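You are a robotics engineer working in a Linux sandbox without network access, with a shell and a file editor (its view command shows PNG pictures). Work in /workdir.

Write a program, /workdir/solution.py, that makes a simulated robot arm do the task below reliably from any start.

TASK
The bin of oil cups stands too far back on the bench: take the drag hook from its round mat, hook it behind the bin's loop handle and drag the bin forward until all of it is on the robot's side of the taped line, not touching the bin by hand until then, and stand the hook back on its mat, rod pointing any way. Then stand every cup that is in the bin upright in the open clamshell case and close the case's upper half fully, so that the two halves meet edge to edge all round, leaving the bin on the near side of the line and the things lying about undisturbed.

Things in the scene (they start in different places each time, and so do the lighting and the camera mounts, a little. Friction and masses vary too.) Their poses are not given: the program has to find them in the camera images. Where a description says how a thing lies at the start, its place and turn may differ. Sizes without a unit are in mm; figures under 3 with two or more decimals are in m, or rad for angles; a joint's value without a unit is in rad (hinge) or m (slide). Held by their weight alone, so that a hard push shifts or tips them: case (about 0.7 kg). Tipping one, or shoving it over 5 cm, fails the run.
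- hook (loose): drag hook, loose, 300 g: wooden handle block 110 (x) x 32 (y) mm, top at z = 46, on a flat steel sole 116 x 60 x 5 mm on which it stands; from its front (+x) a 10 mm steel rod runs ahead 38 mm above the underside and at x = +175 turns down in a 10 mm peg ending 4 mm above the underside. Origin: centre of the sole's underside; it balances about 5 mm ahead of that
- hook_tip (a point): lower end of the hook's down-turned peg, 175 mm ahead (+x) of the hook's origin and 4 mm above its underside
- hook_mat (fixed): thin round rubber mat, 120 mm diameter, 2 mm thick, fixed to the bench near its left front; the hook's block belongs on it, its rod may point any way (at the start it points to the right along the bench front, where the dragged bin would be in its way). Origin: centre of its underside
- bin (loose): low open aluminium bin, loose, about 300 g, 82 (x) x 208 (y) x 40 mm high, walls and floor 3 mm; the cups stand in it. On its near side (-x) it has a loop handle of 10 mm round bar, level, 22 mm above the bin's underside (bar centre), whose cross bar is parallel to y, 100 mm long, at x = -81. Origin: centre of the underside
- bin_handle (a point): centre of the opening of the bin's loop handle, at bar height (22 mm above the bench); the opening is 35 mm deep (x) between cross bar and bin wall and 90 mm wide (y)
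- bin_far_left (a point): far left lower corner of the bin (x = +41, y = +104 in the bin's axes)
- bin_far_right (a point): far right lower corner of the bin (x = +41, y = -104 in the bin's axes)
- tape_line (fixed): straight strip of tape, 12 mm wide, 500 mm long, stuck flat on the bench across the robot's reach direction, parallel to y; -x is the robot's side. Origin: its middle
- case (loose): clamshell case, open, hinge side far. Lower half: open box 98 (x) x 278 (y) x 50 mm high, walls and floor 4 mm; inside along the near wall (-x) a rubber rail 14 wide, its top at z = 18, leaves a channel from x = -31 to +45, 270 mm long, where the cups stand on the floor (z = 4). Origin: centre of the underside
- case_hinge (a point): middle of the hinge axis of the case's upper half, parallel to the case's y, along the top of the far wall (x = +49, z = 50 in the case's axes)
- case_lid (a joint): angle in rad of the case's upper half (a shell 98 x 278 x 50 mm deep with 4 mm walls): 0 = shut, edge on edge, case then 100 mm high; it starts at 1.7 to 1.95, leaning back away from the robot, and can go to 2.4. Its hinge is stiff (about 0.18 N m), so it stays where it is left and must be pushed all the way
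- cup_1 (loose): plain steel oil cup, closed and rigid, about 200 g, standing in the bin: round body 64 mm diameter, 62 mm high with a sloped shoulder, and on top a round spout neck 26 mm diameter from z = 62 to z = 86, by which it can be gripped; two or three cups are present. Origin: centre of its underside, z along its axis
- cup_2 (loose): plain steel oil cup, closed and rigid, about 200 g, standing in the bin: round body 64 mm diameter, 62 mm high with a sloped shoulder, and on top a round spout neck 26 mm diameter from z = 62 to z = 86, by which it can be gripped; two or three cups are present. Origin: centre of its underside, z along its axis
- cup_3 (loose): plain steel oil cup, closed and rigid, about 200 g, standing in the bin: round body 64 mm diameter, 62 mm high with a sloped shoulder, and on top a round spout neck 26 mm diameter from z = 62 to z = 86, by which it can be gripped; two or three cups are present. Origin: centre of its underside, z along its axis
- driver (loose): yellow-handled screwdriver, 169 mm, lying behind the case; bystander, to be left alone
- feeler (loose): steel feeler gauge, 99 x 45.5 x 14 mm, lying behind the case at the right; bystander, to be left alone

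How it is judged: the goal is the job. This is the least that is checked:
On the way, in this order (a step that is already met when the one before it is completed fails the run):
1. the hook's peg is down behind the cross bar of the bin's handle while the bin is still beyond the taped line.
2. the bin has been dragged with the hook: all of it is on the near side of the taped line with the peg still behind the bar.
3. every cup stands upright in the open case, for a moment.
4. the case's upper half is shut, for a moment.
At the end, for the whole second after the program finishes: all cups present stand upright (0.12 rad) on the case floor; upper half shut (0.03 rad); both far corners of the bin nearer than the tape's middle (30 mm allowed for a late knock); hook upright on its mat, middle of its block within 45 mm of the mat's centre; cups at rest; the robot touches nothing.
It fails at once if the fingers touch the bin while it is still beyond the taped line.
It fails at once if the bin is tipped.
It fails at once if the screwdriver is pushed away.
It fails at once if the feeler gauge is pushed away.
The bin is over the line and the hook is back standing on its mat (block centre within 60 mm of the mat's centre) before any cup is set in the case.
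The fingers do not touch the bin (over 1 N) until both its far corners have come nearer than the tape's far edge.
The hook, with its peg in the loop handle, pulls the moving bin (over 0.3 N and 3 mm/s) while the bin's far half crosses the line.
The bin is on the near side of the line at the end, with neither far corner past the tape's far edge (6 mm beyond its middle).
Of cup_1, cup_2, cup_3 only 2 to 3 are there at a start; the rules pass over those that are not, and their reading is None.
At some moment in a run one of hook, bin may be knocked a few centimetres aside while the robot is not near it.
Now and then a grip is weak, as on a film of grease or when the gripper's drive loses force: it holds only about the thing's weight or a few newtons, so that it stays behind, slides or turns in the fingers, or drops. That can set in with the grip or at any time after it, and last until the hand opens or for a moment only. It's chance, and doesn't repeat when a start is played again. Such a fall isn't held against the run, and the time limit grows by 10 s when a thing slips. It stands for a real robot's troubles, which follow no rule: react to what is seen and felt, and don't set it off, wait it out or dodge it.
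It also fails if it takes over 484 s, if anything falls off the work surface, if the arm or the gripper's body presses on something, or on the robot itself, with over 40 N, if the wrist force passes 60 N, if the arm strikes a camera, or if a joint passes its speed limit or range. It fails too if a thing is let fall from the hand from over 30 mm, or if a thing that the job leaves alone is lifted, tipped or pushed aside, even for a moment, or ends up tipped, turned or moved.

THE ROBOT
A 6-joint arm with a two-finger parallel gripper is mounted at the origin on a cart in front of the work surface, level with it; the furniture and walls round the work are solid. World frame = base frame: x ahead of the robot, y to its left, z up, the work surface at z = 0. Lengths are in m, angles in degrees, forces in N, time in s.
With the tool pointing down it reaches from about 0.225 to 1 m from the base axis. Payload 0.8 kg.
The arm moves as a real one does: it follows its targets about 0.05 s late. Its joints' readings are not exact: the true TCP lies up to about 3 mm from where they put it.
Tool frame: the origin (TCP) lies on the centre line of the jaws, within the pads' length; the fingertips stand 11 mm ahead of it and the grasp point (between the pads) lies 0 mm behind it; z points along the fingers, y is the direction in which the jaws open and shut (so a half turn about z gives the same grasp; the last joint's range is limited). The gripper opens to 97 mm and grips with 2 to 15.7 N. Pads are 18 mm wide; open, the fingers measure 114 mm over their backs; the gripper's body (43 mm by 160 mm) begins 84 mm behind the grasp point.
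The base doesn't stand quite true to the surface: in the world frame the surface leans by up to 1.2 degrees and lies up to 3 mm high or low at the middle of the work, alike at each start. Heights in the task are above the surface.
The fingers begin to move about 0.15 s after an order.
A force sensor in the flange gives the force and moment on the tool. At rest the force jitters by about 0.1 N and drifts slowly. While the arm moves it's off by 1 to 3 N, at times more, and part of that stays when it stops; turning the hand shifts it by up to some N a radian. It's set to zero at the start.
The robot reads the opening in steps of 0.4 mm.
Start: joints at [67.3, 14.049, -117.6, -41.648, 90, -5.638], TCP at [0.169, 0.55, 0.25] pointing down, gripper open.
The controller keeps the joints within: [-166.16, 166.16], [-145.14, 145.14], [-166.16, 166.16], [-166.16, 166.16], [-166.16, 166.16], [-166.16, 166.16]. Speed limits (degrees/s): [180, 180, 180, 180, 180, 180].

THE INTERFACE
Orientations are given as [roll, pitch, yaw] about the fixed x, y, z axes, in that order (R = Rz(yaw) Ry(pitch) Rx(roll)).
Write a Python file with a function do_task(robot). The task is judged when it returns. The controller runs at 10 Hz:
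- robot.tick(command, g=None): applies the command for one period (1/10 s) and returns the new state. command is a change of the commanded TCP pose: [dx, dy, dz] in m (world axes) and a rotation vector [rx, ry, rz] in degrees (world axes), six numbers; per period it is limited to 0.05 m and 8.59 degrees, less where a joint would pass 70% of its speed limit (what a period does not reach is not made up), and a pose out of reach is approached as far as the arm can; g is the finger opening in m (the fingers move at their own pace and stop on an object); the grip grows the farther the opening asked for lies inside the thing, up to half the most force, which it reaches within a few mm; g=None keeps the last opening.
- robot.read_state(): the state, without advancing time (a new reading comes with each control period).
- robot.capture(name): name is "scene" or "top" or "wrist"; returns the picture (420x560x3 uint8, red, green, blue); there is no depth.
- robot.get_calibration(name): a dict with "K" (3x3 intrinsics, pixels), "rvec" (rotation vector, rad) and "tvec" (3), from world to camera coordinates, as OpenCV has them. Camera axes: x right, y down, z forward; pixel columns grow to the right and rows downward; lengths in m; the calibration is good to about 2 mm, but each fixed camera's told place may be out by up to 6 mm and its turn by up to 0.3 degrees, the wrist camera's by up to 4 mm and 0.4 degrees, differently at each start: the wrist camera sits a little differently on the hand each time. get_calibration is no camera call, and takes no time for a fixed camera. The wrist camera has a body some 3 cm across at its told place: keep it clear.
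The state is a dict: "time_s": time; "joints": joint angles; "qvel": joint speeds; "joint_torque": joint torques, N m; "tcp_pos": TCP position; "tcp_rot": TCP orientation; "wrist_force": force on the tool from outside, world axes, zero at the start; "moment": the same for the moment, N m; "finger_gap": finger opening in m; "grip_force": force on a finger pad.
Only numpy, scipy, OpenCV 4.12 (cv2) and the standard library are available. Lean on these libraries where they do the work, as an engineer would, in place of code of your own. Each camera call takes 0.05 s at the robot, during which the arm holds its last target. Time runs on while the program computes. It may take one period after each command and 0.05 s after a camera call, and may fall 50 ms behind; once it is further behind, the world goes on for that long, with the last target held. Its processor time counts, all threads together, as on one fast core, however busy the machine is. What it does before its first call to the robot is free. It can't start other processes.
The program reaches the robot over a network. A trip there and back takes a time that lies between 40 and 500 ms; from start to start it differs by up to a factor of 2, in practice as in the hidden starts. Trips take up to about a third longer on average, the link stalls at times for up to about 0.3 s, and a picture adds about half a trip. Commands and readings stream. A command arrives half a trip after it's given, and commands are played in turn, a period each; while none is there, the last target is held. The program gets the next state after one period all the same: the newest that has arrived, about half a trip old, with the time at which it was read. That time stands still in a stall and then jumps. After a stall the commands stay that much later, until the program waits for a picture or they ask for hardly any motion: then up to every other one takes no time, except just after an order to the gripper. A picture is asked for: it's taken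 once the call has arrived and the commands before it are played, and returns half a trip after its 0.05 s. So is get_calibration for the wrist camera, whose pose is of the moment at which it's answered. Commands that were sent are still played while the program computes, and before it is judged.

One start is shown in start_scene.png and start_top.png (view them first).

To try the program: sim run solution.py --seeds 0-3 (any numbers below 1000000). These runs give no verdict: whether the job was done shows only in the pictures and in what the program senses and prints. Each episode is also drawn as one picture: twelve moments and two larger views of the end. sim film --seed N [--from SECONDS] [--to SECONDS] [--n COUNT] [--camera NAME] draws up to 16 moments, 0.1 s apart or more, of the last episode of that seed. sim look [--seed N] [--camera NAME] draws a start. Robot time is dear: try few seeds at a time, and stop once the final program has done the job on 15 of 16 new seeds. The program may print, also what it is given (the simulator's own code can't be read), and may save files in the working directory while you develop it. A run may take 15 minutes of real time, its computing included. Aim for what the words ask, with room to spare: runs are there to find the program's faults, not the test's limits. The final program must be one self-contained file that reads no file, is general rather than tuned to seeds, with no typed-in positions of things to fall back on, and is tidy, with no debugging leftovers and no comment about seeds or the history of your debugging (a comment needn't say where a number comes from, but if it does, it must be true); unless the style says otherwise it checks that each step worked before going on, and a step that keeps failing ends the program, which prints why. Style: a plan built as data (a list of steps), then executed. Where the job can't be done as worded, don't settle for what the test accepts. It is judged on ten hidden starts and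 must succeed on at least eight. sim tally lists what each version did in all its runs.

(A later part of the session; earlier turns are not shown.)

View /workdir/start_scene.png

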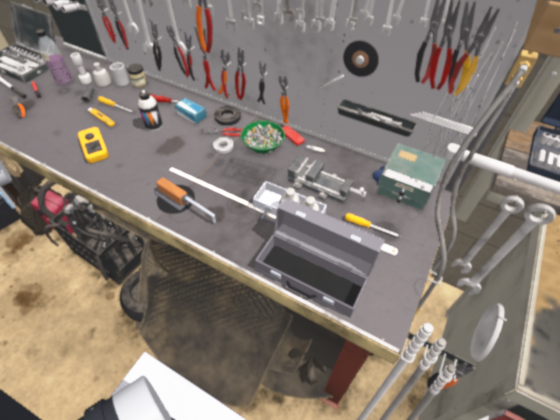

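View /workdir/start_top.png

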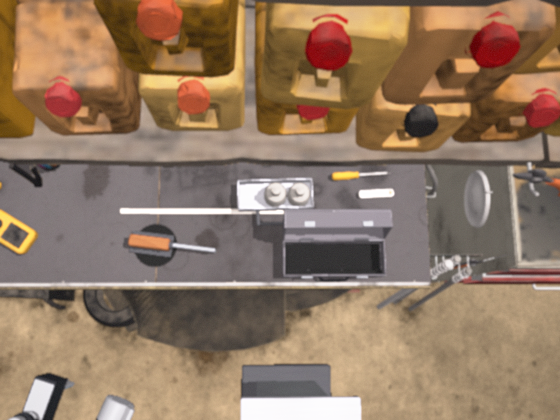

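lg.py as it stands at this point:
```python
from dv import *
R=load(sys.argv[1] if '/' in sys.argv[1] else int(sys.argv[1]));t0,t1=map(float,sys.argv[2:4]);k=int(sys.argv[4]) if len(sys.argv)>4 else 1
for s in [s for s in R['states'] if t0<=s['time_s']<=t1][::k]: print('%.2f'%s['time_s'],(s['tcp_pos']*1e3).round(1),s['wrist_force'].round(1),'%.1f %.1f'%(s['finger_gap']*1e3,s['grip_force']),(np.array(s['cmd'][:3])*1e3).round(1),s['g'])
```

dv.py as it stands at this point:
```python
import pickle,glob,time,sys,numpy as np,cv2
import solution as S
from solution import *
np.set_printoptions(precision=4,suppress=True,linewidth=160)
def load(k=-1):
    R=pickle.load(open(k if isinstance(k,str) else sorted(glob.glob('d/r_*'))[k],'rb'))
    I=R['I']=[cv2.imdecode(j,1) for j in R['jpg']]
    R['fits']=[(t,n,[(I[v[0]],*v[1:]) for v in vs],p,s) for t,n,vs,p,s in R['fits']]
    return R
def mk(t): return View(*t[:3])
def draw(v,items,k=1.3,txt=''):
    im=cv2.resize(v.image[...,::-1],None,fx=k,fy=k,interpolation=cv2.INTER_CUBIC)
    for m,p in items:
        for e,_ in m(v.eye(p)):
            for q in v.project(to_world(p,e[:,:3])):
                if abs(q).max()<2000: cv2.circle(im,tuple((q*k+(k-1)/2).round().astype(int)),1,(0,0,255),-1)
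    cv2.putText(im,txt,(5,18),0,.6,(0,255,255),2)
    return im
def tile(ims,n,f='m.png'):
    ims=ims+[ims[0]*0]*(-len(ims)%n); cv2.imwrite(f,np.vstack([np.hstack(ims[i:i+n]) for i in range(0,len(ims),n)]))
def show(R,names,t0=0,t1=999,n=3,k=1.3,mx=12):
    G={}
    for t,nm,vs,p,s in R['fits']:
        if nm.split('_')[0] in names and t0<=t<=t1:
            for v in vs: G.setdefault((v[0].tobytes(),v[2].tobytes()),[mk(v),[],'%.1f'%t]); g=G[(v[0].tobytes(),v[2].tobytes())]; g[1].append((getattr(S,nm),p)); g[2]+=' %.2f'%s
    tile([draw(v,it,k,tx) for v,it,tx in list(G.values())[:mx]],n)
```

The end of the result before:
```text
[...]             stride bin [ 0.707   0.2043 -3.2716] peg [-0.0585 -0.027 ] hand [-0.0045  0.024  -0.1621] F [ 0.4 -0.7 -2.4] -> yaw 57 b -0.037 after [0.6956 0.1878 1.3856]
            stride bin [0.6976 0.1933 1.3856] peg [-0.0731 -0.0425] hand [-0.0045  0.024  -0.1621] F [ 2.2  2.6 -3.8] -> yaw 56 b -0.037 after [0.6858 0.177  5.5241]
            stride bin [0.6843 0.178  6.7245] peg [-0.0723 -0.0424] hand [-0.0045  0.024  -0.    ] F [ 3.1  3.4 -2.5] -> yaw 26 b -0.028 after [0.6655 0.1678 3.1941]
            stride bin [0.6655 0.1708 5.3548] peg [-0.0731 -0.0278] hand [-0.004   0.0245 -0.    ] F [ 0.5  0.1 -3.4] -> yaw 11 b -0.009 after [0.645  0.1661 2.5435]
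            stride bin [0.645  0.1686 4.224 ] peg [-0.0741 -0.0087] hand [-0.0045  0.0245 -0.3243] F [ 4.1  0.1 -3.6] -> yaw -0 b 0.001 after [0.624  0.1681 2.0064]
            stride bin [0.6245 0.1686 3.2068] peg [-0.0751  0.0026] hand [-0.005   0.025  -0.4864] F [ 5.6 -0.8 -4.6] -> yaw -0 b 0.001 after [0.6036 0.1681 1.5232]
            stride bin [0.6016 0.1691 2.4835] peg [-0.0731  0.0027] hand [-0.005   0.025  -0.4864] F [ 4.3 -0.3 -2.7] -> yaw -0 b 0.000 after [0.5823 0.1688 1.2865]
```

```bash
cd /workdir && awk '/^seed 60: ran/,/89.4/' a.txt | awk '/stand the hook/,0'| cut -c1-150 | grep -v "cup_in\|group"; python3 lg.py d/r_1799222870398.pkl 53 61 2; sim film --seed 60 --from 54 --to 62 --n 12 --camera scene; awk '/^seed 26: ran/,/106.8/' a.txt | awk '/stand the hook/,0'| cut -c1-150 | grep -v "cup_in\|group";  python3 lg.py d/r_1799222732271.pkl 103 110 3
```

```text
54.38 [341.5 151.8  30.2] [ 2.1 -1.8 -3.4] 32.1 7.8 [-0.9  0.4  0. ] None
54.58 [341.5 151.8  30.2] [ 2.4 -1.7 -3.5] 32.1 7.8 [-2.1  1.   0. ] None
54.79 [341.5 151.9  30.3] [ 2.5 -1.7 -3.5] 32.1 7.8 [0. 0. 0.] None
56.42 [335.5 154.9  30.2] [ 2.8 -1.6 -3.2] 32.1 7.8 [ 2.8 -0.1  0. ] None
56.64 [335.5 154.9  30.2] [ 2.5 -1.2 -3.2] 32.1 7.8 [ 1.2 -0.   0. ] None
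56.78 [335.5 154.9  30.2] [ 2.8 -1.4 -2.9] 32.1 7.8 [0.  0.  5.8] None
57.02 [334.  154.6  28.2] [-1.1 -1.3 -2.6] 32.1 7.9 [ 0.   0.  11.7] None
57.17 [334.  154.7  27. ] [-1.3 -2.  -3.4] 32.1 7.9 [ 0.   0.  13.9] None
57.44 [334.7 154.4  41.8] [-2.8 -0.5 -4.7] 32.1 7.8 [ 0.   0.  11.7] None
57.61 [336.3 154.5  61.3] [ 0.9 -2.1 -4.9] 32.1 7.9 [0.  0.  5.8] None
57.80 [336.2 154.5  87.6] [ 2.2 -1.9 -6.1] 32.1 7.8 [1.2 0.9 0. ] None
58.04 [335.6 154.4 115.5] [ 0.1 -0.4 -6.8] 32.1 7.8 [5.8 4.2 0. ] None
58.24 [335.7 154.4 125.7] [-0.5 -1.  -6.8] 32.1 7.8 [9.9 7.3 0. ] None
58.44 [339.2 155.5 127.2] [-5.  -1.5 -3.4] 32.1 7.8 [13.2  9.7  0. ] None
58.65 [352.4 165.5 126.8] [-15.8  -0.8   3.1] 32.1 7.8 [15.5 11.4  0. ] None
58.82 [366.6 177.8 125.5] [-16.9  -2.4   7.5] 32.5 7.9 [16.5 12.1  0. ] None
59.04 [396.8 200.3 125.8] [-16.3  -1.6   7.4] 36.5 8.2 [16.1 11.9  0. ] None
59.24 [429.3 224.4 127.1] [-16.4   2.1   9.1] 43.9 9.5 [14.5 10.7  0. ] None
59.43 [461.8 246.4 126.9] [-7.9 -1.3 -0.5] 49.0 7.7 [11.7  8.6  0. ] None
59.62 [492.4 267.3 125.7] [-6.6 -3.1 -2. ] 49.8 8.2 [7.9 5.8 0. ] None
59.82 [522.8 289.  128. ] [-5.9 -1.5  0. ] 11.0 0.0 [3.5 2.6 0. ] None
60.04 [548.5 308.4 128.1] [-5.4 -1.4 -0.5] 0.4 0.0 [0.  0.  7.1] None
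60.23 [562.3 319.4 127.3] [-4.4 -1.3 -0.7] 0.4 0.0 [0.  0.  2.9] None
60.42 [567.2 323.8 126.8] [-4.6 -1.5 -0.2] 0.4 0.0 [0. 0. 0.] None
picture: /workdir/pics/part_6_60.png
      62.9 s  stand the hook on its mat
            descend goal 0.0247 at 0.0273 contact True F [-4.5 -5.7  9.8]
      77.5 s  count the cups in the case
            case_model [ 0.5215 -0.091  -0.0055  0.      0.      2.4003] 1.94 (0.1s)
            case_model [ 0.5215 -0.091  -0.006   0.      0.      2.5849] 2.05 (0.0s)
      85.4 s  check the bench before cup 1
            hook_model [ 0.542   0.3635  0.0027  0.      0.     -0.3241] 2.96 (0.0s)
            bin_model [ 0.5638  0.1829 -0.002   0.      0.     -7.4411] 2.72 (0.0s)
            bin_model [ 0.5638  0.1829 -0.002   0.      0.     -7.4411] 2.72 (0.0s)
      86.1 s    trouble: the hook is off its mat
      89.2 s  measure the bin
            bin_model [ 0.5629  0.1829 -0.002   0.      0.     -7.3234] 2.91 (0.1s)
            bin_rim_model [ 0.5629  0.1829 -0.002   0.      0.     -7.3234] 2.60 (0.1s)
            bin_rim_model [ 0.5624  0.1829 -0.0015  0.      0.     -7.3234] 2.88 (0.0s)
      96.2 s  take the hook
            hook_model [ 0.5415  0.363   0.0027  0.      0.     -0.162 ] 1.91 (0.0s)
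            hook_model [ 0.539   0.362   0.0027  0.      0.     10.5111] 1.59 (0.0s)
            hook_model [ 0.54    0.3625  0.0027  0.      0.     -0.162 ] 2.67 (0.2s)
            mat_model [0.579  0.391  0.0027 0.     0.     0.    ] 1.50 (0.0s)
            hook_model [ -0.0045   0.       0.024  180.       0.       0.    ] 1.94 (0.0s)
            hook_model [ -0.004    0.       0.032  180.       0.       0.8108] 1.55 (0.0s)
            hook_model [ -0.0055   0.       0.0385 180.       0.       0.1622] 2.11 (0.1s)
     106.8 s    trouble: the hook slipped 15 mm in the fingers
103.07 [544.9 362.4  71.1] [ 0.3 -0.2 -0. ] 60.0 0.0 [ 0.1  0.1 -0.6] None
103.28 [544.9 362.4  71.1] [ 0.2 -0.2  0.2] 60.0 0.0 [ 0.  0. -5.] None
103.67 [545.2 362.6  71.4] [-0.5 -0.6  0.2] 60.0 0.0 [ 0.  0. -7.] None
103.96 [545.  362.4  60.1] [-0.4 -0.   0.3] 60.0 0.0 [ 0.   0.  -3.2] None
104.27 [544.7 362.3  39.5] [-0.  -0.5  0.7] 60.0 0.0 [0. 0. 0.] None
105.12 [544.2 362.   24.9] [-0.1  0.2 -0.1] 32.1 7.8 [0. 0. 0.] None
106.17 [544.4 362.2  25. ] [-1.1  0.1  0. ] 32.1 7.8 [0. 0. 1.] None
106.47 [544.4 362.2  25.1] [-1.1 -0.2 -0.3] 32.1 7.8 [0.  0.  3.7] None
106.77 [544.2 362.1  25.8] [ 0.5  0.9 -1.9] 32.1 7.9 [0. 0. 0.] None
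108.42 [545.4 362.6  41.1] [-0.4 -1.1 -1.7] 32.1 7.8 [0. 0. 0.] None
108.65 [545.4 362.6  41.1] [-0.6 -1.1 -1.6] 32.1 7.8 [ 0.   0.  -0.8] None
108.93 [545.4 362.6  41.1] [ 0.  -1.  -1.6] 32.1 7.8 [ 0.   0.  -0.1] None
109.21 [545.6 362.7  41.3] [-0.2 -1.2 -2.3] 32.1 7.8 [ 0.   0.  -0.1] None
109.58 [545.5 362.8  38.6] [ 0.5 -0.9  1.3] 32.1 7.9 [ 0.   0.  -0.5] None
109.87 [545.3 362.7  37.5] [ 0.4 -0.3  1.3] 32.1 7.9 [ 0.   0.  -0.1] None
```

View /workdir/pics/part_6_60.png

```bash
cd /workdir && awk '/^seed 60: ran/,/pkl/' a.txt | cut -c1-150 | grep -v "cup_in" | sed -n '20,95p'
```

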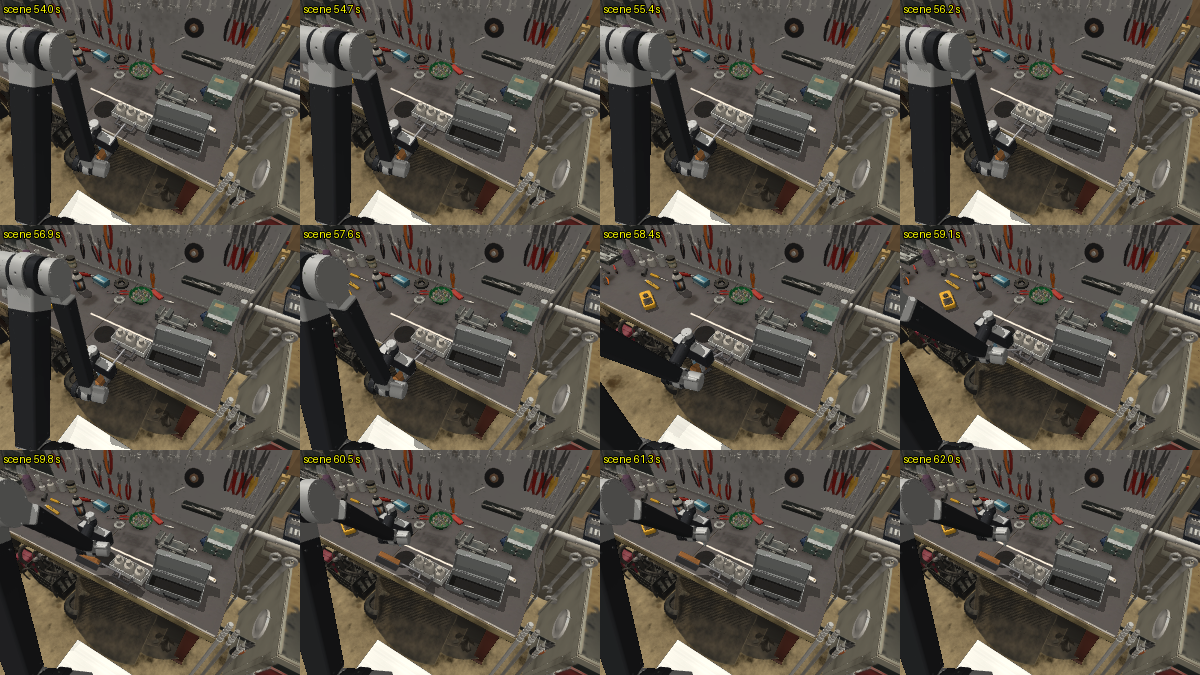

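```text
            group_model [ 0.     -0.069   0.0643  0.9797  0.      0.    ] 1.75 (0.3s)
            group_model [0.003  0.0015 0.068  0.     0.     0.    ] 1.73 (0.4s)
            group_model [0.0005 0.0633 0.0673 1.2399 0.     0.    ] 1.64 (0.4s)
      18.6 s  align the fixed cameras
            group_model [ 0.004 -0.002  0.     0.     0.     0.   ] 2.20 (0.0s)
            group_model [-0.003 -0.003  0.     0.     0.     0.   ] 1.78 (0.0s)
            tape_model [0.6552 0.2548 0.0015 0.     0.     0.    ] 1.26 (0.0s)
            mat_model [0.566  0.3205 0.0029 0.     0.     0.    ] 1.55 (0.0s)
      18.6 s  take the hook
            hook_model [   0.5765    0.334     0.0029    0.        0.     -109.7772] 1.98 (0.1s)
            hook_model [   0.574     0.322     0.0029    0.        0.     -109.7772] 2.99 (0.1s)
            hook_model [   0.5715    0.326     0.0029    0.        0.     -109.4528] 2.63 (0.4s)
            mat_model [0.5645 0.3245 0.0029 0.     0.     0.    ] 1.54 (0.0s)
            hook_model [ -0.0045   0.       0.026  180.       0.       0.    ] 2.20 (0.0s)
            hook_model [ -0.0045   0.       0.026  180.       0.       0.    ] 2.20 (0.0s)
      30.3 s  hook the bin's handle
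            stride bin [ 0.6919  0.1805 -2.0599] peg [-0.178  -0.0264] hand [-0.0045  0.026   0.    ] F [-6.7  5.6 -3.7] -> yaw 18 b -0.019 after [ 0.
            hook_model [ -0.0045   0.       0.026  180.       0.       0.1622] 2.12 (0.1s)
            bin_model [ 0.6919  0.1805  0.      0.      0.     -2.0599] 2.27 (0.0s)
            bin_model [ 0.6919  0.1805  0.      0.      0.     -2.0599] 2.27 (0.0s)
            group_model [ 0.6924  0.1805  0.      0.      0.     -2.0599] 2.19 (0.1s)
            group_model [ 0.6924  0.1805  0.      0.      0.     -2.0599] 2.19 (0.1s)
            group_model [ 0.6924  0.1805  0.      0.      0.     -2.0599] 2.19 (0.1s)
            group_model [0.0005 0.     0.     0.     0.     0.    ] 2.19 (0.0s)
            hook_model [ -0.0045   0.       0.0265 180.       0.      -0.1622] 2.18 (0.0s)
      38.0 s  drag the bin over the line
            stride bin [ 0.6919  0.1805 -2.0599] peg [-0.0588 -0.0182] hand [-0.0045  0.0265 -0.1622] F [-3.9 -1.3 -3.8] -> yaw 18 b -0.019 after [ 0.
            hook_model [ -0.0035   0.       0.026  180.       0.       0.1622] 2.11 (0.0s)
            group_model [ 0.6774  0.1767  0.      0.      0.     -1.9254] 2.13 (0.1s)
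            stride bin [ 0.6774  0.1767 -1.9254] peg [-0.0748 -0.0226] hand [-0.0035  0.026   0.1622] F [ 3.6  1.2 -4.6] -> yaw 19 b -0.020 after [ 0.
            hook_model [ -0.0035   0.       0.026  180.       0.      -0.    ] 2.08 (0.0s)
            group_model [ 0.6581  0.1711  0.      0.      0.     -0.6778] 2.11 (0.1s)
            stride bin [ 0.6581  0.1711 -0.6778] peg [-0.0756 -0.0228] hand [-0.0035  0.026  -0.    ] F [ 3.1  1.2 -3.1] -> yaw 21 b -0.022 after [ 0.
            hook_model [ -0.0035   0.       0.0265 180.       0.      -0.    ] 2.05 (0.1s)
            group_model [0.6379 0.1642 0.     0.     0.     0.625 ] 2.12 (0.1s)
            stride bin [0.6379 0.1642 0.625 ] peg [-0.0754 -0.0221] hand [-0.0035  0.0265 -0.    ] F [ 3.6  0.7 -4.8] -> yaw 29 b -0.032 after [0.6196
            hook_model [ -0.003    0.       0.0255 180.       0.       0.3244] 1.99 (0.0s)
            group_model [0.6236 0.1575 0.     0.     0.     0.7704] 2.16 (0.1s)
            stride bin [0.6236 0.1575 0.7704] peg [-0.0788 -0.0354] hand [-0.003   0.0255  0.3244] F [ 3.3  3.5 -4.6] -> yaw 5 b -0.006 after [0.6027 
            hook_model [ -0.003   0.      0.026 180.      0.     -0.   ] 2.06 (0.1s)
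            group_model [0.6057 0.1559 0.     0.     0.     0.6027] 1.78 (0.1s)
            stride bin [0.6057 0.1559 0.6027] peg [-0.082 -0.005] hand [-0.003  0.026 -0.   ] F [ 3.3 -1.5 -3.8] -> yaw -0 b -0.000 after [0.5847 0.15
            hook_model [ -0.003   0.      0.026 180.      0.     -0.   ] 2.17 (0.0s)
            group_model [ 0.5867  0.1554  0.      0.      0.     -0.8974] 2.22 (0.1s)
            stride bin [ 0.5867  0.1554 -0.8974] peg [-0.0809 -0.0061] hand [-0.003  0.026 -0.   ] F [ 3.6 -2.6 -3.2] -> yaw -1 b 0.000 after [ 0.5786
            hook_model [ -0.003   0.      0.026 180.      0.     -0.   ] 2.16 (0.0s)
            group_model [ 0.5806  0.1556  0.      0.      0.     -1.1906] 2.22 (0.1s)
      54.8 s  stand the hook on its mat
      59.8 s    trouble: the thing slipped out of the fingers
      62.5 s  count the cups in the case
            case_model [ 0.576  -0.104  -0.006   0.      0.      6.6469] 2.16 (0.2s)
            case_model [ 0.5765 -0.104  -0.006   0.      0.      6.6469] 2.14 (0.1s)
      69.2 s  check the bench before cup 1
            hook_model [  0.6435   0.246    0.0029   0.       0.     -88.5305] 0.96 (0.1s)
            hook_model [  0.4744   0.3356   0.0029   0.       0.     -72.9673] 2.32 (1.7s)
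            bin_model [ 0.5646  0.1556  0.      0.      0.     -1.1906] 2.56 (0.0s)
            bin_model [ 0.5646  0.1556  0.      0.      0.     -1.1906] 2.56 (0.0s)
            group_model [ 0.5641  0.1551  0.      0.      0.     -3.0845] 2.20 (0.1s)
            group_model [ 0.5641  0.1551  0.      0.      0.     -3.0845] 2.20 (0.1s)
            group_model [ 0.5641  0.1551  0.      0.      0.     -3.0845] 2.20 (0.1s)
      69.9 s    trouble: the hook is off its mat
      74.1 s  measure the bin
            bin_model [ 0.5634  0.1548  0.      0.      0.     -3.2662] 3.29 (0.1s)
            bin_rim_model [ 0.5634  0.1548  0.      0.      0.     -3.2662] 2.73 (0.2s)
            bin_rim_model [ 0.5634  0.1553 -0.0005  0.      0.     -3.2662] 3.07 (0.1s)
            group_model [ 0.     -0.069   0.0643  0.9797  0.      0.    ] 1.78 (0.2s)
            group_model [0.0035 0.0015 0.0665 0.     0.     0.    ] 1.72 (0.3s)
            group_model [0.0005 0.064  0.0658 0.6201 0.     0.    ] 1.59 (0.2s)
      80.7 s  take the hook
            hook_model [  0.4689   0.3326   0.0029   0.       0.     -83.9934] 1.57 (0.1s)
            hook_model [  0.4304   0.2906   0.0029   0.       0.     -87.3644] 1.39 (0.1s)
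            hook_model [ 0.4559  0.3314  0.0029  0.      0.     92.101 ] 1.90 (1.7s)
            hook_model [  0.4299   0.0049   0.0029   0.       0.     -87.7008] 1.39 (1.6s)
            hook_model [ 0.4539  0.3009  0.0029  0.      0.     89.9922] 1.13 (0.3s)
      89.4 s    trouble: cannot make out the hook (score 1.13)
      91.7 s  take the hook
```

```bash
cd /workdir && python3 - <<'E'
from dv import *
for fn,t0,t1,k in (('d/r_1799222870398.pkl',36,58.5,2),('d/r_1799221364273.pkl',82,100,3)):
    R=load(fn); st=R['states']
    c=st[0]['tcp_pos'].copy()
    for i,s in enumerate(st):
        if t0<s['time_s']<t1 and i%k==0: print('%.1f'%s['time_s'],(c*1e3).round(1),((c-s['tcp_pos'])*1e3).round(1),s['tcp_rot'].round(1),s['wrist_force'].round(1),s['joints'].round(0))
        c=c+np.array(s['cmd'][:3])
    print()
E
```

```text
36.2 [472.2 217.6  70.1] [-40.8 -66.   -4.7] [179.9   2.6 -44.9] [-8.4  1.4 -3.1] [  23.   34. -122.  -65.   92.   67.]
36.4 [464.1 180.7  68.1] [-24.1 -72.   -4.7] [179.9   2.5 -31.3] [-6.2  0.9 -2.7] [  21.   32. -127.  -68.   92.   52.]
36.6 [463.9 148.   66.3] [-11.6 -79.1  -5.2] [-180.     2.4  -21.4] [-5.5 -0.1 -3.5] [  19.   31. -131.  -70.   92.   40.]
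36.8 [467.7 124.3  65.1] [  2.9 -65.5  -4.2] [180.    2.3  -8.5] [-6.7 -1.1 -3. ] [  15.   30. -134.  -72.   91.   24.]
37.0 [471.1 112.1  64.4] [  8.  -42.3  -3. ] [-180.     2.1    3.4] [-5.1 -1.4 -3. ] [  12.   30. -136.  -74.   90.    8.]
37.2 [471.6 110.5  63.5] [  4.8 -18.2  -3.4] [-180.     1.9   12. ] [-3.8 -1.4 -2.8] [   9.   30. -137.  -75.   90.   -3.]
37.3 [471.6 110.5  57.1] [  2.6 -10.   -9.9] [-180.     1.8   14.8] [-3.3 -1.6 -3.3] [   8.   30. -137.  -75.   90.   -7.]
37.6 [471.6 110.5  46.8] [ -0.8  -0.3 -21. ] [180.    1.5  18.2] [-3.5 -1.  -2.7] [   7.   30. -137.  -75.   90.  -12.]
37.8 [471.6 110.5  36.5] [ -1.   -0.4 -25.6] [180.    1.6  18.2] [-3.2 -1.6 -3.3] [   7.   31. -137.  -76.   90.  -12.]
38.0 [471.6 110.5  30.2] [ -1.   -0.3 -22.3] [180.    1.7  18.2] [-3.5 -0.6 -3.2] [   7.   33. -137.  -78.   90.  -12.]
38.9 [471.6 110.5  29.3] [ 0.1 -0.1 -0.4] [180.    1.9  18.2] [-3.7 -1.5 -2.9] [   7.   36. -137.  -81.   90.  -12.]
39.1 [466.9 109.5  29.3] [-4.5 -1.2 -0.4] [180.    1.9  18.2] [-3.6 -1.4 -2.7] [   7.   36. -137.  -81.   90.  -12.]
39.3 [455.7 106.9  29.3] [-15.8  -3.7  -0.4] [180.    1.9  18.2] [-3.5 -1.4 -2.8] [   7.   36. -137.  -81.   90.  -12.]
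39.5 [444.4 104.4  29.3] [-23.4  -5.9  -0.1] [180.    1.9  18.3] [-2.8 -1.3 -3.2] [   7.   36. -137.  -82.   90.  -12.]
39.7 [439.8 103.3  29.3] [-17.   -5.7   1.1] [-180.     2.    18.4] [ 3.6  1.2 -4.6] [   7.   36. -139.  -83.   90.  -12.]
41.3 [438.5 102.6  29.3] [-3.6 -2.7 -0.6] [180.    1.6  18.3] [ 3.4 -0.1 -3.6] [   6.   36. -141.  -86.   90.  -12.]
41.5 [430.5  98.1  29.4] [-11.6  -7.3  -0.6] [180.    1.6  18.3] [ 3.2  0.1 -3.9] [   6.   36. -141.  -86.   90.  -12.]
41.7 [422.4  93.5  29.4] [-18.3 -10.9  -0.6] [180.    1.5  18.5] [ 3.8  0.7 -3.7] [   6.   36. -141.  -86.   90.  -12.]
43.4 [421.2  92.8  29.4] [-2.5 -2.3 -0.7] [-180.     1.6   19.3] [ 3.1  0.6 -3.6] [   5.   36. -144.  -88.   90.  -14.]
43.6 [416.7  89.7  29.5] [-6.9 -5.4 -0.6] [-180.     1.6   19.3] [ 3.   0.3 -3.4] [   5.   36. -144.  -88.   90.  -14.]
43.8 [407.8  83.4  29.5] [-15.8 -11.5  -0.7] [-180.     1.5   19.4] [ 3.9  0.7 -4.3] [   5.   36. -144.  -88.   90.  -14.]
43.9 [403.4  80.3  29.5] [-15.6 -11.3  -0.7] [-180.     1.5   19.8] [ 3.6  0.7 -4.8] [   5.   36. -145.  -89.   90.  -15.]
45.6 [404.4  80.3  29.5] [-1.6 -2.3 -1.1] [-180.     1.6   21. ] [ 3.   0.6 -3.8] [   4.   36. -147.  -91.   90.  -17.]
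45.8 [409.4  80.4  29.5] [ 3.4 -2.2 -1.1] [-180.     1.6   21. ] [ 3.   0.8 -3.7] [   4.   36. -147.  -91.   90.  -17.]
46.0 [411.1  77.3  29.6] [ 5.  -5.3 -1. ] [-180.     1.6   21. ] [ 3.4  0.6 -3.5] [   4.   36. -147.  -91.   90.  -17.]
46.2 [415.5  59.5  29.9] [  9.8 -23.    0.1] [-179.9    1.9   21. ] [ 1.7  0.2 -2.5] [   4.   36. -147.  -91.   90.  -17.]
46.3 [418.7  48.7  30.1] [ 12.4 -32.5   1.4] [-179.9    2.3   21.2] [-3.9 -1.  -2.3] [   4.   36. -146.  -90.   89.  -17.]
46.5 [414.3  46.8  30.1] [  3.6 -22.1   0.5] [-179.9    2.2   24.1] [-3.1  0.1 -3. ] [   2.   36. -146.  -90.   89.  -22.]
46.8 [404.3  42.7  30.1] [-11.4  -8.5   0.1] [-180.     2.3   28.2] [-2.5 -2.  -3.6] [  -0.   36. -146.  -89.   89.  -28.]
47.0 [396.3  39.3  30.1] [-21.4  -8.6  -0.7] [180.    2.1  28.9] [-2.3 -1.8 -3.6] [  -1.   36. -146.  -90.   89.  -30.]
48.5 [395.1  38.8  30.1] [-5.7 -0.9 -3.5] [179.7   1.4  28.9] [ 3.3  1.1 -4.1] [  -2.   36. -149.  -93.   89.  -31.]
48.8 [398.6  38.9  30.1] [-2.2 -0.8 -3.5] [179.7   1.4  28.9] [ 3.3  1.1 -4. ] [  -2.   36. -149.  -93.   89.  -31.]
49.0 [402.1  38.9  30.1] [ 1.3 -0.8 -3.5] [179.7   1.4  28.9] [ 3.2  1.2 -4.1] [  -2.   36. -149.  -93.   89.  -31.]
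49.2 [398.1  49.7  29.9] [-2.3 10.  -2.8] [179.9   1.7  28.9] [ 1.5 -0.1 -3.2] [  -2.   36. -149.  -93.   89.  -31.]
49.3 [389.4  77.6  29.4] [-11.2  38.3  -2.4] [180.    2.   28.9] [-1.7 -1.  -2.4] [  -2.   36. -148.  -92.   89.  -31.]
49.6 [382.4 110.4  28.8] [-18.3  66.8  -2.9] [179.8   2.1  26.6] [-2.9 -2.1 -3. ] [  -1.   36. -148.  -92.   89.  -28.]
49.8 [379.6 132.2  28.4] [-18.4  67.7  -4.6] [179.6   1.5  21.1] [-3.8 -2.6 -4. ] [   2.   36. -148.  -93.   89.  -20.]
50.0 [378.  135.1  28.4] [-10.9  34.6  -3.9] [179.8   1.3  12.7] [-5.1 -1.4 -2.4] [   7.   36. -149.  -93.   90.   -6.]
50.2 [369.2 134.6  28.4] [-12.4  10.1  -3.1] [179.8   1.3   7.2] [-3.8 -1.4 -3.6] [  10.   36. -149.  -93.   90.    3.]
50.4 [358.3 133.9  28.4] [-21.8   0.1  -2.4] [179.9   1.3   5.2] [-4.  -1.7 -3. ] [  11.   36. -149.  -93.   90.    6.]
50.6 [353.4 133.6  28.4] [-25.2  -1.6  -2.7] [180.    0.8   5.2] [ 3.3 -1.5 -3.8] [  12.   36. -149.  -95.   90.    6.]
52.2 [352.4 134.5  28.4] [-7.8  0.  -2.3] [180.    0.8   5.3] [ 2.8 -0.9 -3.3] [  12.   37. -151.  -98.   90.    7.]
52.3 [345.8 140.3  28.2] [-14.3   5.9  -2.5] [180.    0.8   5.3] [ 2.8 -1.4 -3.2] [  12.   37. -151.  -98.   90.    7.]
52.6 [337.9 147.6  28.1] [-21.7  12.2  -2.9] [180.    0.7   4.9] [ 3.7 -1.1 -3.7] [  12.   37. -151.  -98.   90.    7.]
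52.8 [334.5 150.9  28. ] [-20.6  11.5  -2.7] [180.    0.7   3.6] [ 3.6 -2.6 -3.2] [  13.   37. -152.  -98.   90.    9.]
54.5 [333.6 151.3  28. ] [-7.9 -0.5 -2.2] [-180.     0.6   -0.3] [ 2.1 -1.8 -3.3] [  15.   38. -153. -100.   90.   15.]
54.7 [329.3 153.4  28.1] [-12.2   1.6  -2.1] [-180.     0.6   -0.3] [ 2.3 -1.8 -3.4] [  15.   38. -153. -100.   90.   15.]
56.3 [328.4 153.8  28.1] [-7.1 -1.  -2.2] [-180.     0.6   -1.3] [ 2.6 -1.4 -2.8] [  16.   38. -154. -101.   90.   17.]
56.5 [332.4 153.8  28.1] [-3.1 -1.1 -2.2] [-180.     0.6   -1.3] [ 2.5 -1.4 -3.1] [  16.   38. -154. -101.   90.   17.]
56.7 [336.4 153.7  28.1] [ 0.9 -1.2 -2.2] [-180.     0.6   -1.3] [ 2.5 -1.5 -2.9] [  16.   38. -154. -101.   90.   17.]
56.9 [336.4 153.7  35.8] [ 1.1 -1.1  5.7] [-180.     0.7   -1.3] [ 3.7 -1.4 -2.3] [  16.   38. -154. -101.   90.   17.]
57.1 [336.4 153.7  56.5] [ 2.4 -1.  29.1] [179.8   1.6  -1.2] [-1.7 -1.8 -3.1] [  16.   38. -153. -100.   90.   17.]
57.3 [336.4 153.7  83.7] [ 2.4 -0.8 54.3] [179.8   1.9  -1.1] [-0.6 -2.8 -4.6] [  16.   37. -153.  -99.   90.   17.]
57.5 [336.4 153.7 108.6] [ 1.  -0.7 57.3] [179.9   1.7  -1.2] [ 0.3 -1.8 -4.8] [  16.   32. -153.  -93.   90.   17.]
57.7 [336.4 153.7 123.4] [ 0.1 -0.8 48.7] [180.    1.6  -1.2] [ 1.5 -1.5 -6.5] [  16.   26. -153.  -87.   90.   17.]
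57.9 [337.6 154.5 125.4] [ 1.7  0.1 20.8] [180.    1.5  -1.2] [ 0.7 -1.7 -7.3] [  16.   18. -152.  -79.   90.   17.]
58.1 [346.9 161.4 125.4] [11.4  7.   3. ] [180.    1.5  -1.2] [-0.7 -0.5 -7.3] [  16.   14. -151.  -74.   90.   17.]
58.3 [364.7 174.5 125.4] [28.7 20.  -0.6] [180.    1.5  -1.2] [-4.3 -1.6 -4.6] [  16.   13. -151.  -73.   90.   17.]

82.0 [439.9 107.2  26.8] [ -1.1  -0.8 -21.7] [-180.     1.2    0. ] [-0.3  2.2 -2.5] [   7.   33. -141.  -83.   90.    7.]
83.2 [435.3 107.1  26.8] [-4.3 -0.3 -0.5] [180.    1.4  -0. ] [-1.9  1.9  0.3] [   7.   37. -141.  -87.   90.    7.]
83.4 [418.2 107.   26.8] [-21.5  -0.5  -0.5] [180.    1.4  -0. ] [-2.1  2.1  0.4] [   7.   37. -141.  -87.   90.    7.]
83.8 [408.5 106.9  26.8] [-18.6   0.9  -0.5] [180.    1.3  -0.1] [ 0.7  2.7 -2.2] [   7.   37. -143.  -88.   90.    7.]
85.8 [403.6 106.6  26.8] [-8.6  0.9 -1.7] [-180.     1.    -0.2] [ 7.1  2.2 -3. ] [   7.   37. -145.  -91.   90.    7.]
86.0 [394.4 106.1  26.8] [-17.8   0.4  -1.7] [-180.     1.    -0.2] [ 6.8  2.1 -3.1] [   7.   37. -145.  -91.   90.    7.]
88.0 [389.6 105.9  26.8] [-8.8  0.8 -2.6] [-180.     0.9   -0.2] [ 6.1  2.6 -3.5] [   7.   37. -147.  -93.   90.    7.]
88.4 [380.4 105.4  26.8] [-17.7   0.4  -3. ] [-180.     0.8   -0.2] [ 6.3  2.6 -3.6] [   7.   37. -148.  -93.   90.    7.]
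90.5 [375.9 105.1  26.8] [-9.4  0.6 -3.4] [-180.     0.7   -0.2] [ 6.6  2.2 -3.1] [   7.   37. -149.  -95.   90.    7.]
90.7 [367.4 104.4  26.8] [-17.8  -0.1  -3.6] [-180.     0.6   -0.2] [ 6.9  2.2 -3.9] [   7.   37. -149.  -95.   90.    7.]
92.6 [361.7 104.2  26.8] [-10.8   0.6  -3.3] [-180.     0.7   -0.2] [ 7.   2.6 -2.7] [   7.   37. -151.  -98.   90.    7.]
94.5 [355.9 104.   26.8] [-5.1  0.8 -3.2] [-180.     0.7   -0.2] [ 7.2  2.3 -2.7] [   7.   38. -153. -100.   90.    7.]
94.8 [347.3 103.7  26.8] [-13.8   0.5  -3.2] [-180.     0.7   -0.2] [ 7.   2.4 -2.7] [   7.   38. -153. -100.   90.    7.]
96.8 [345.7 103.6  26.8] [-5.4  0.7 -3.1] [-180.     0.6   -0.2] [ 6.8  2.1 -2.8] [   7.   38. -154. -102.   90.    8.]
98.5 [345.4 103.4  26.8] [-5.4  0.5 -3.3] [-180.     0.6   -0.2] [ 7.3  2.1 -3.2] [   7.   38. -154. -102.   90.    8.]
99.1 [345.7 103.2  26.8] [-5.1  0.3 -3.3] [-180.     0.6   -0.2] [ 6.8  2.1 -3.2] [   7.   38. -154. -102.   90.    8.]
```

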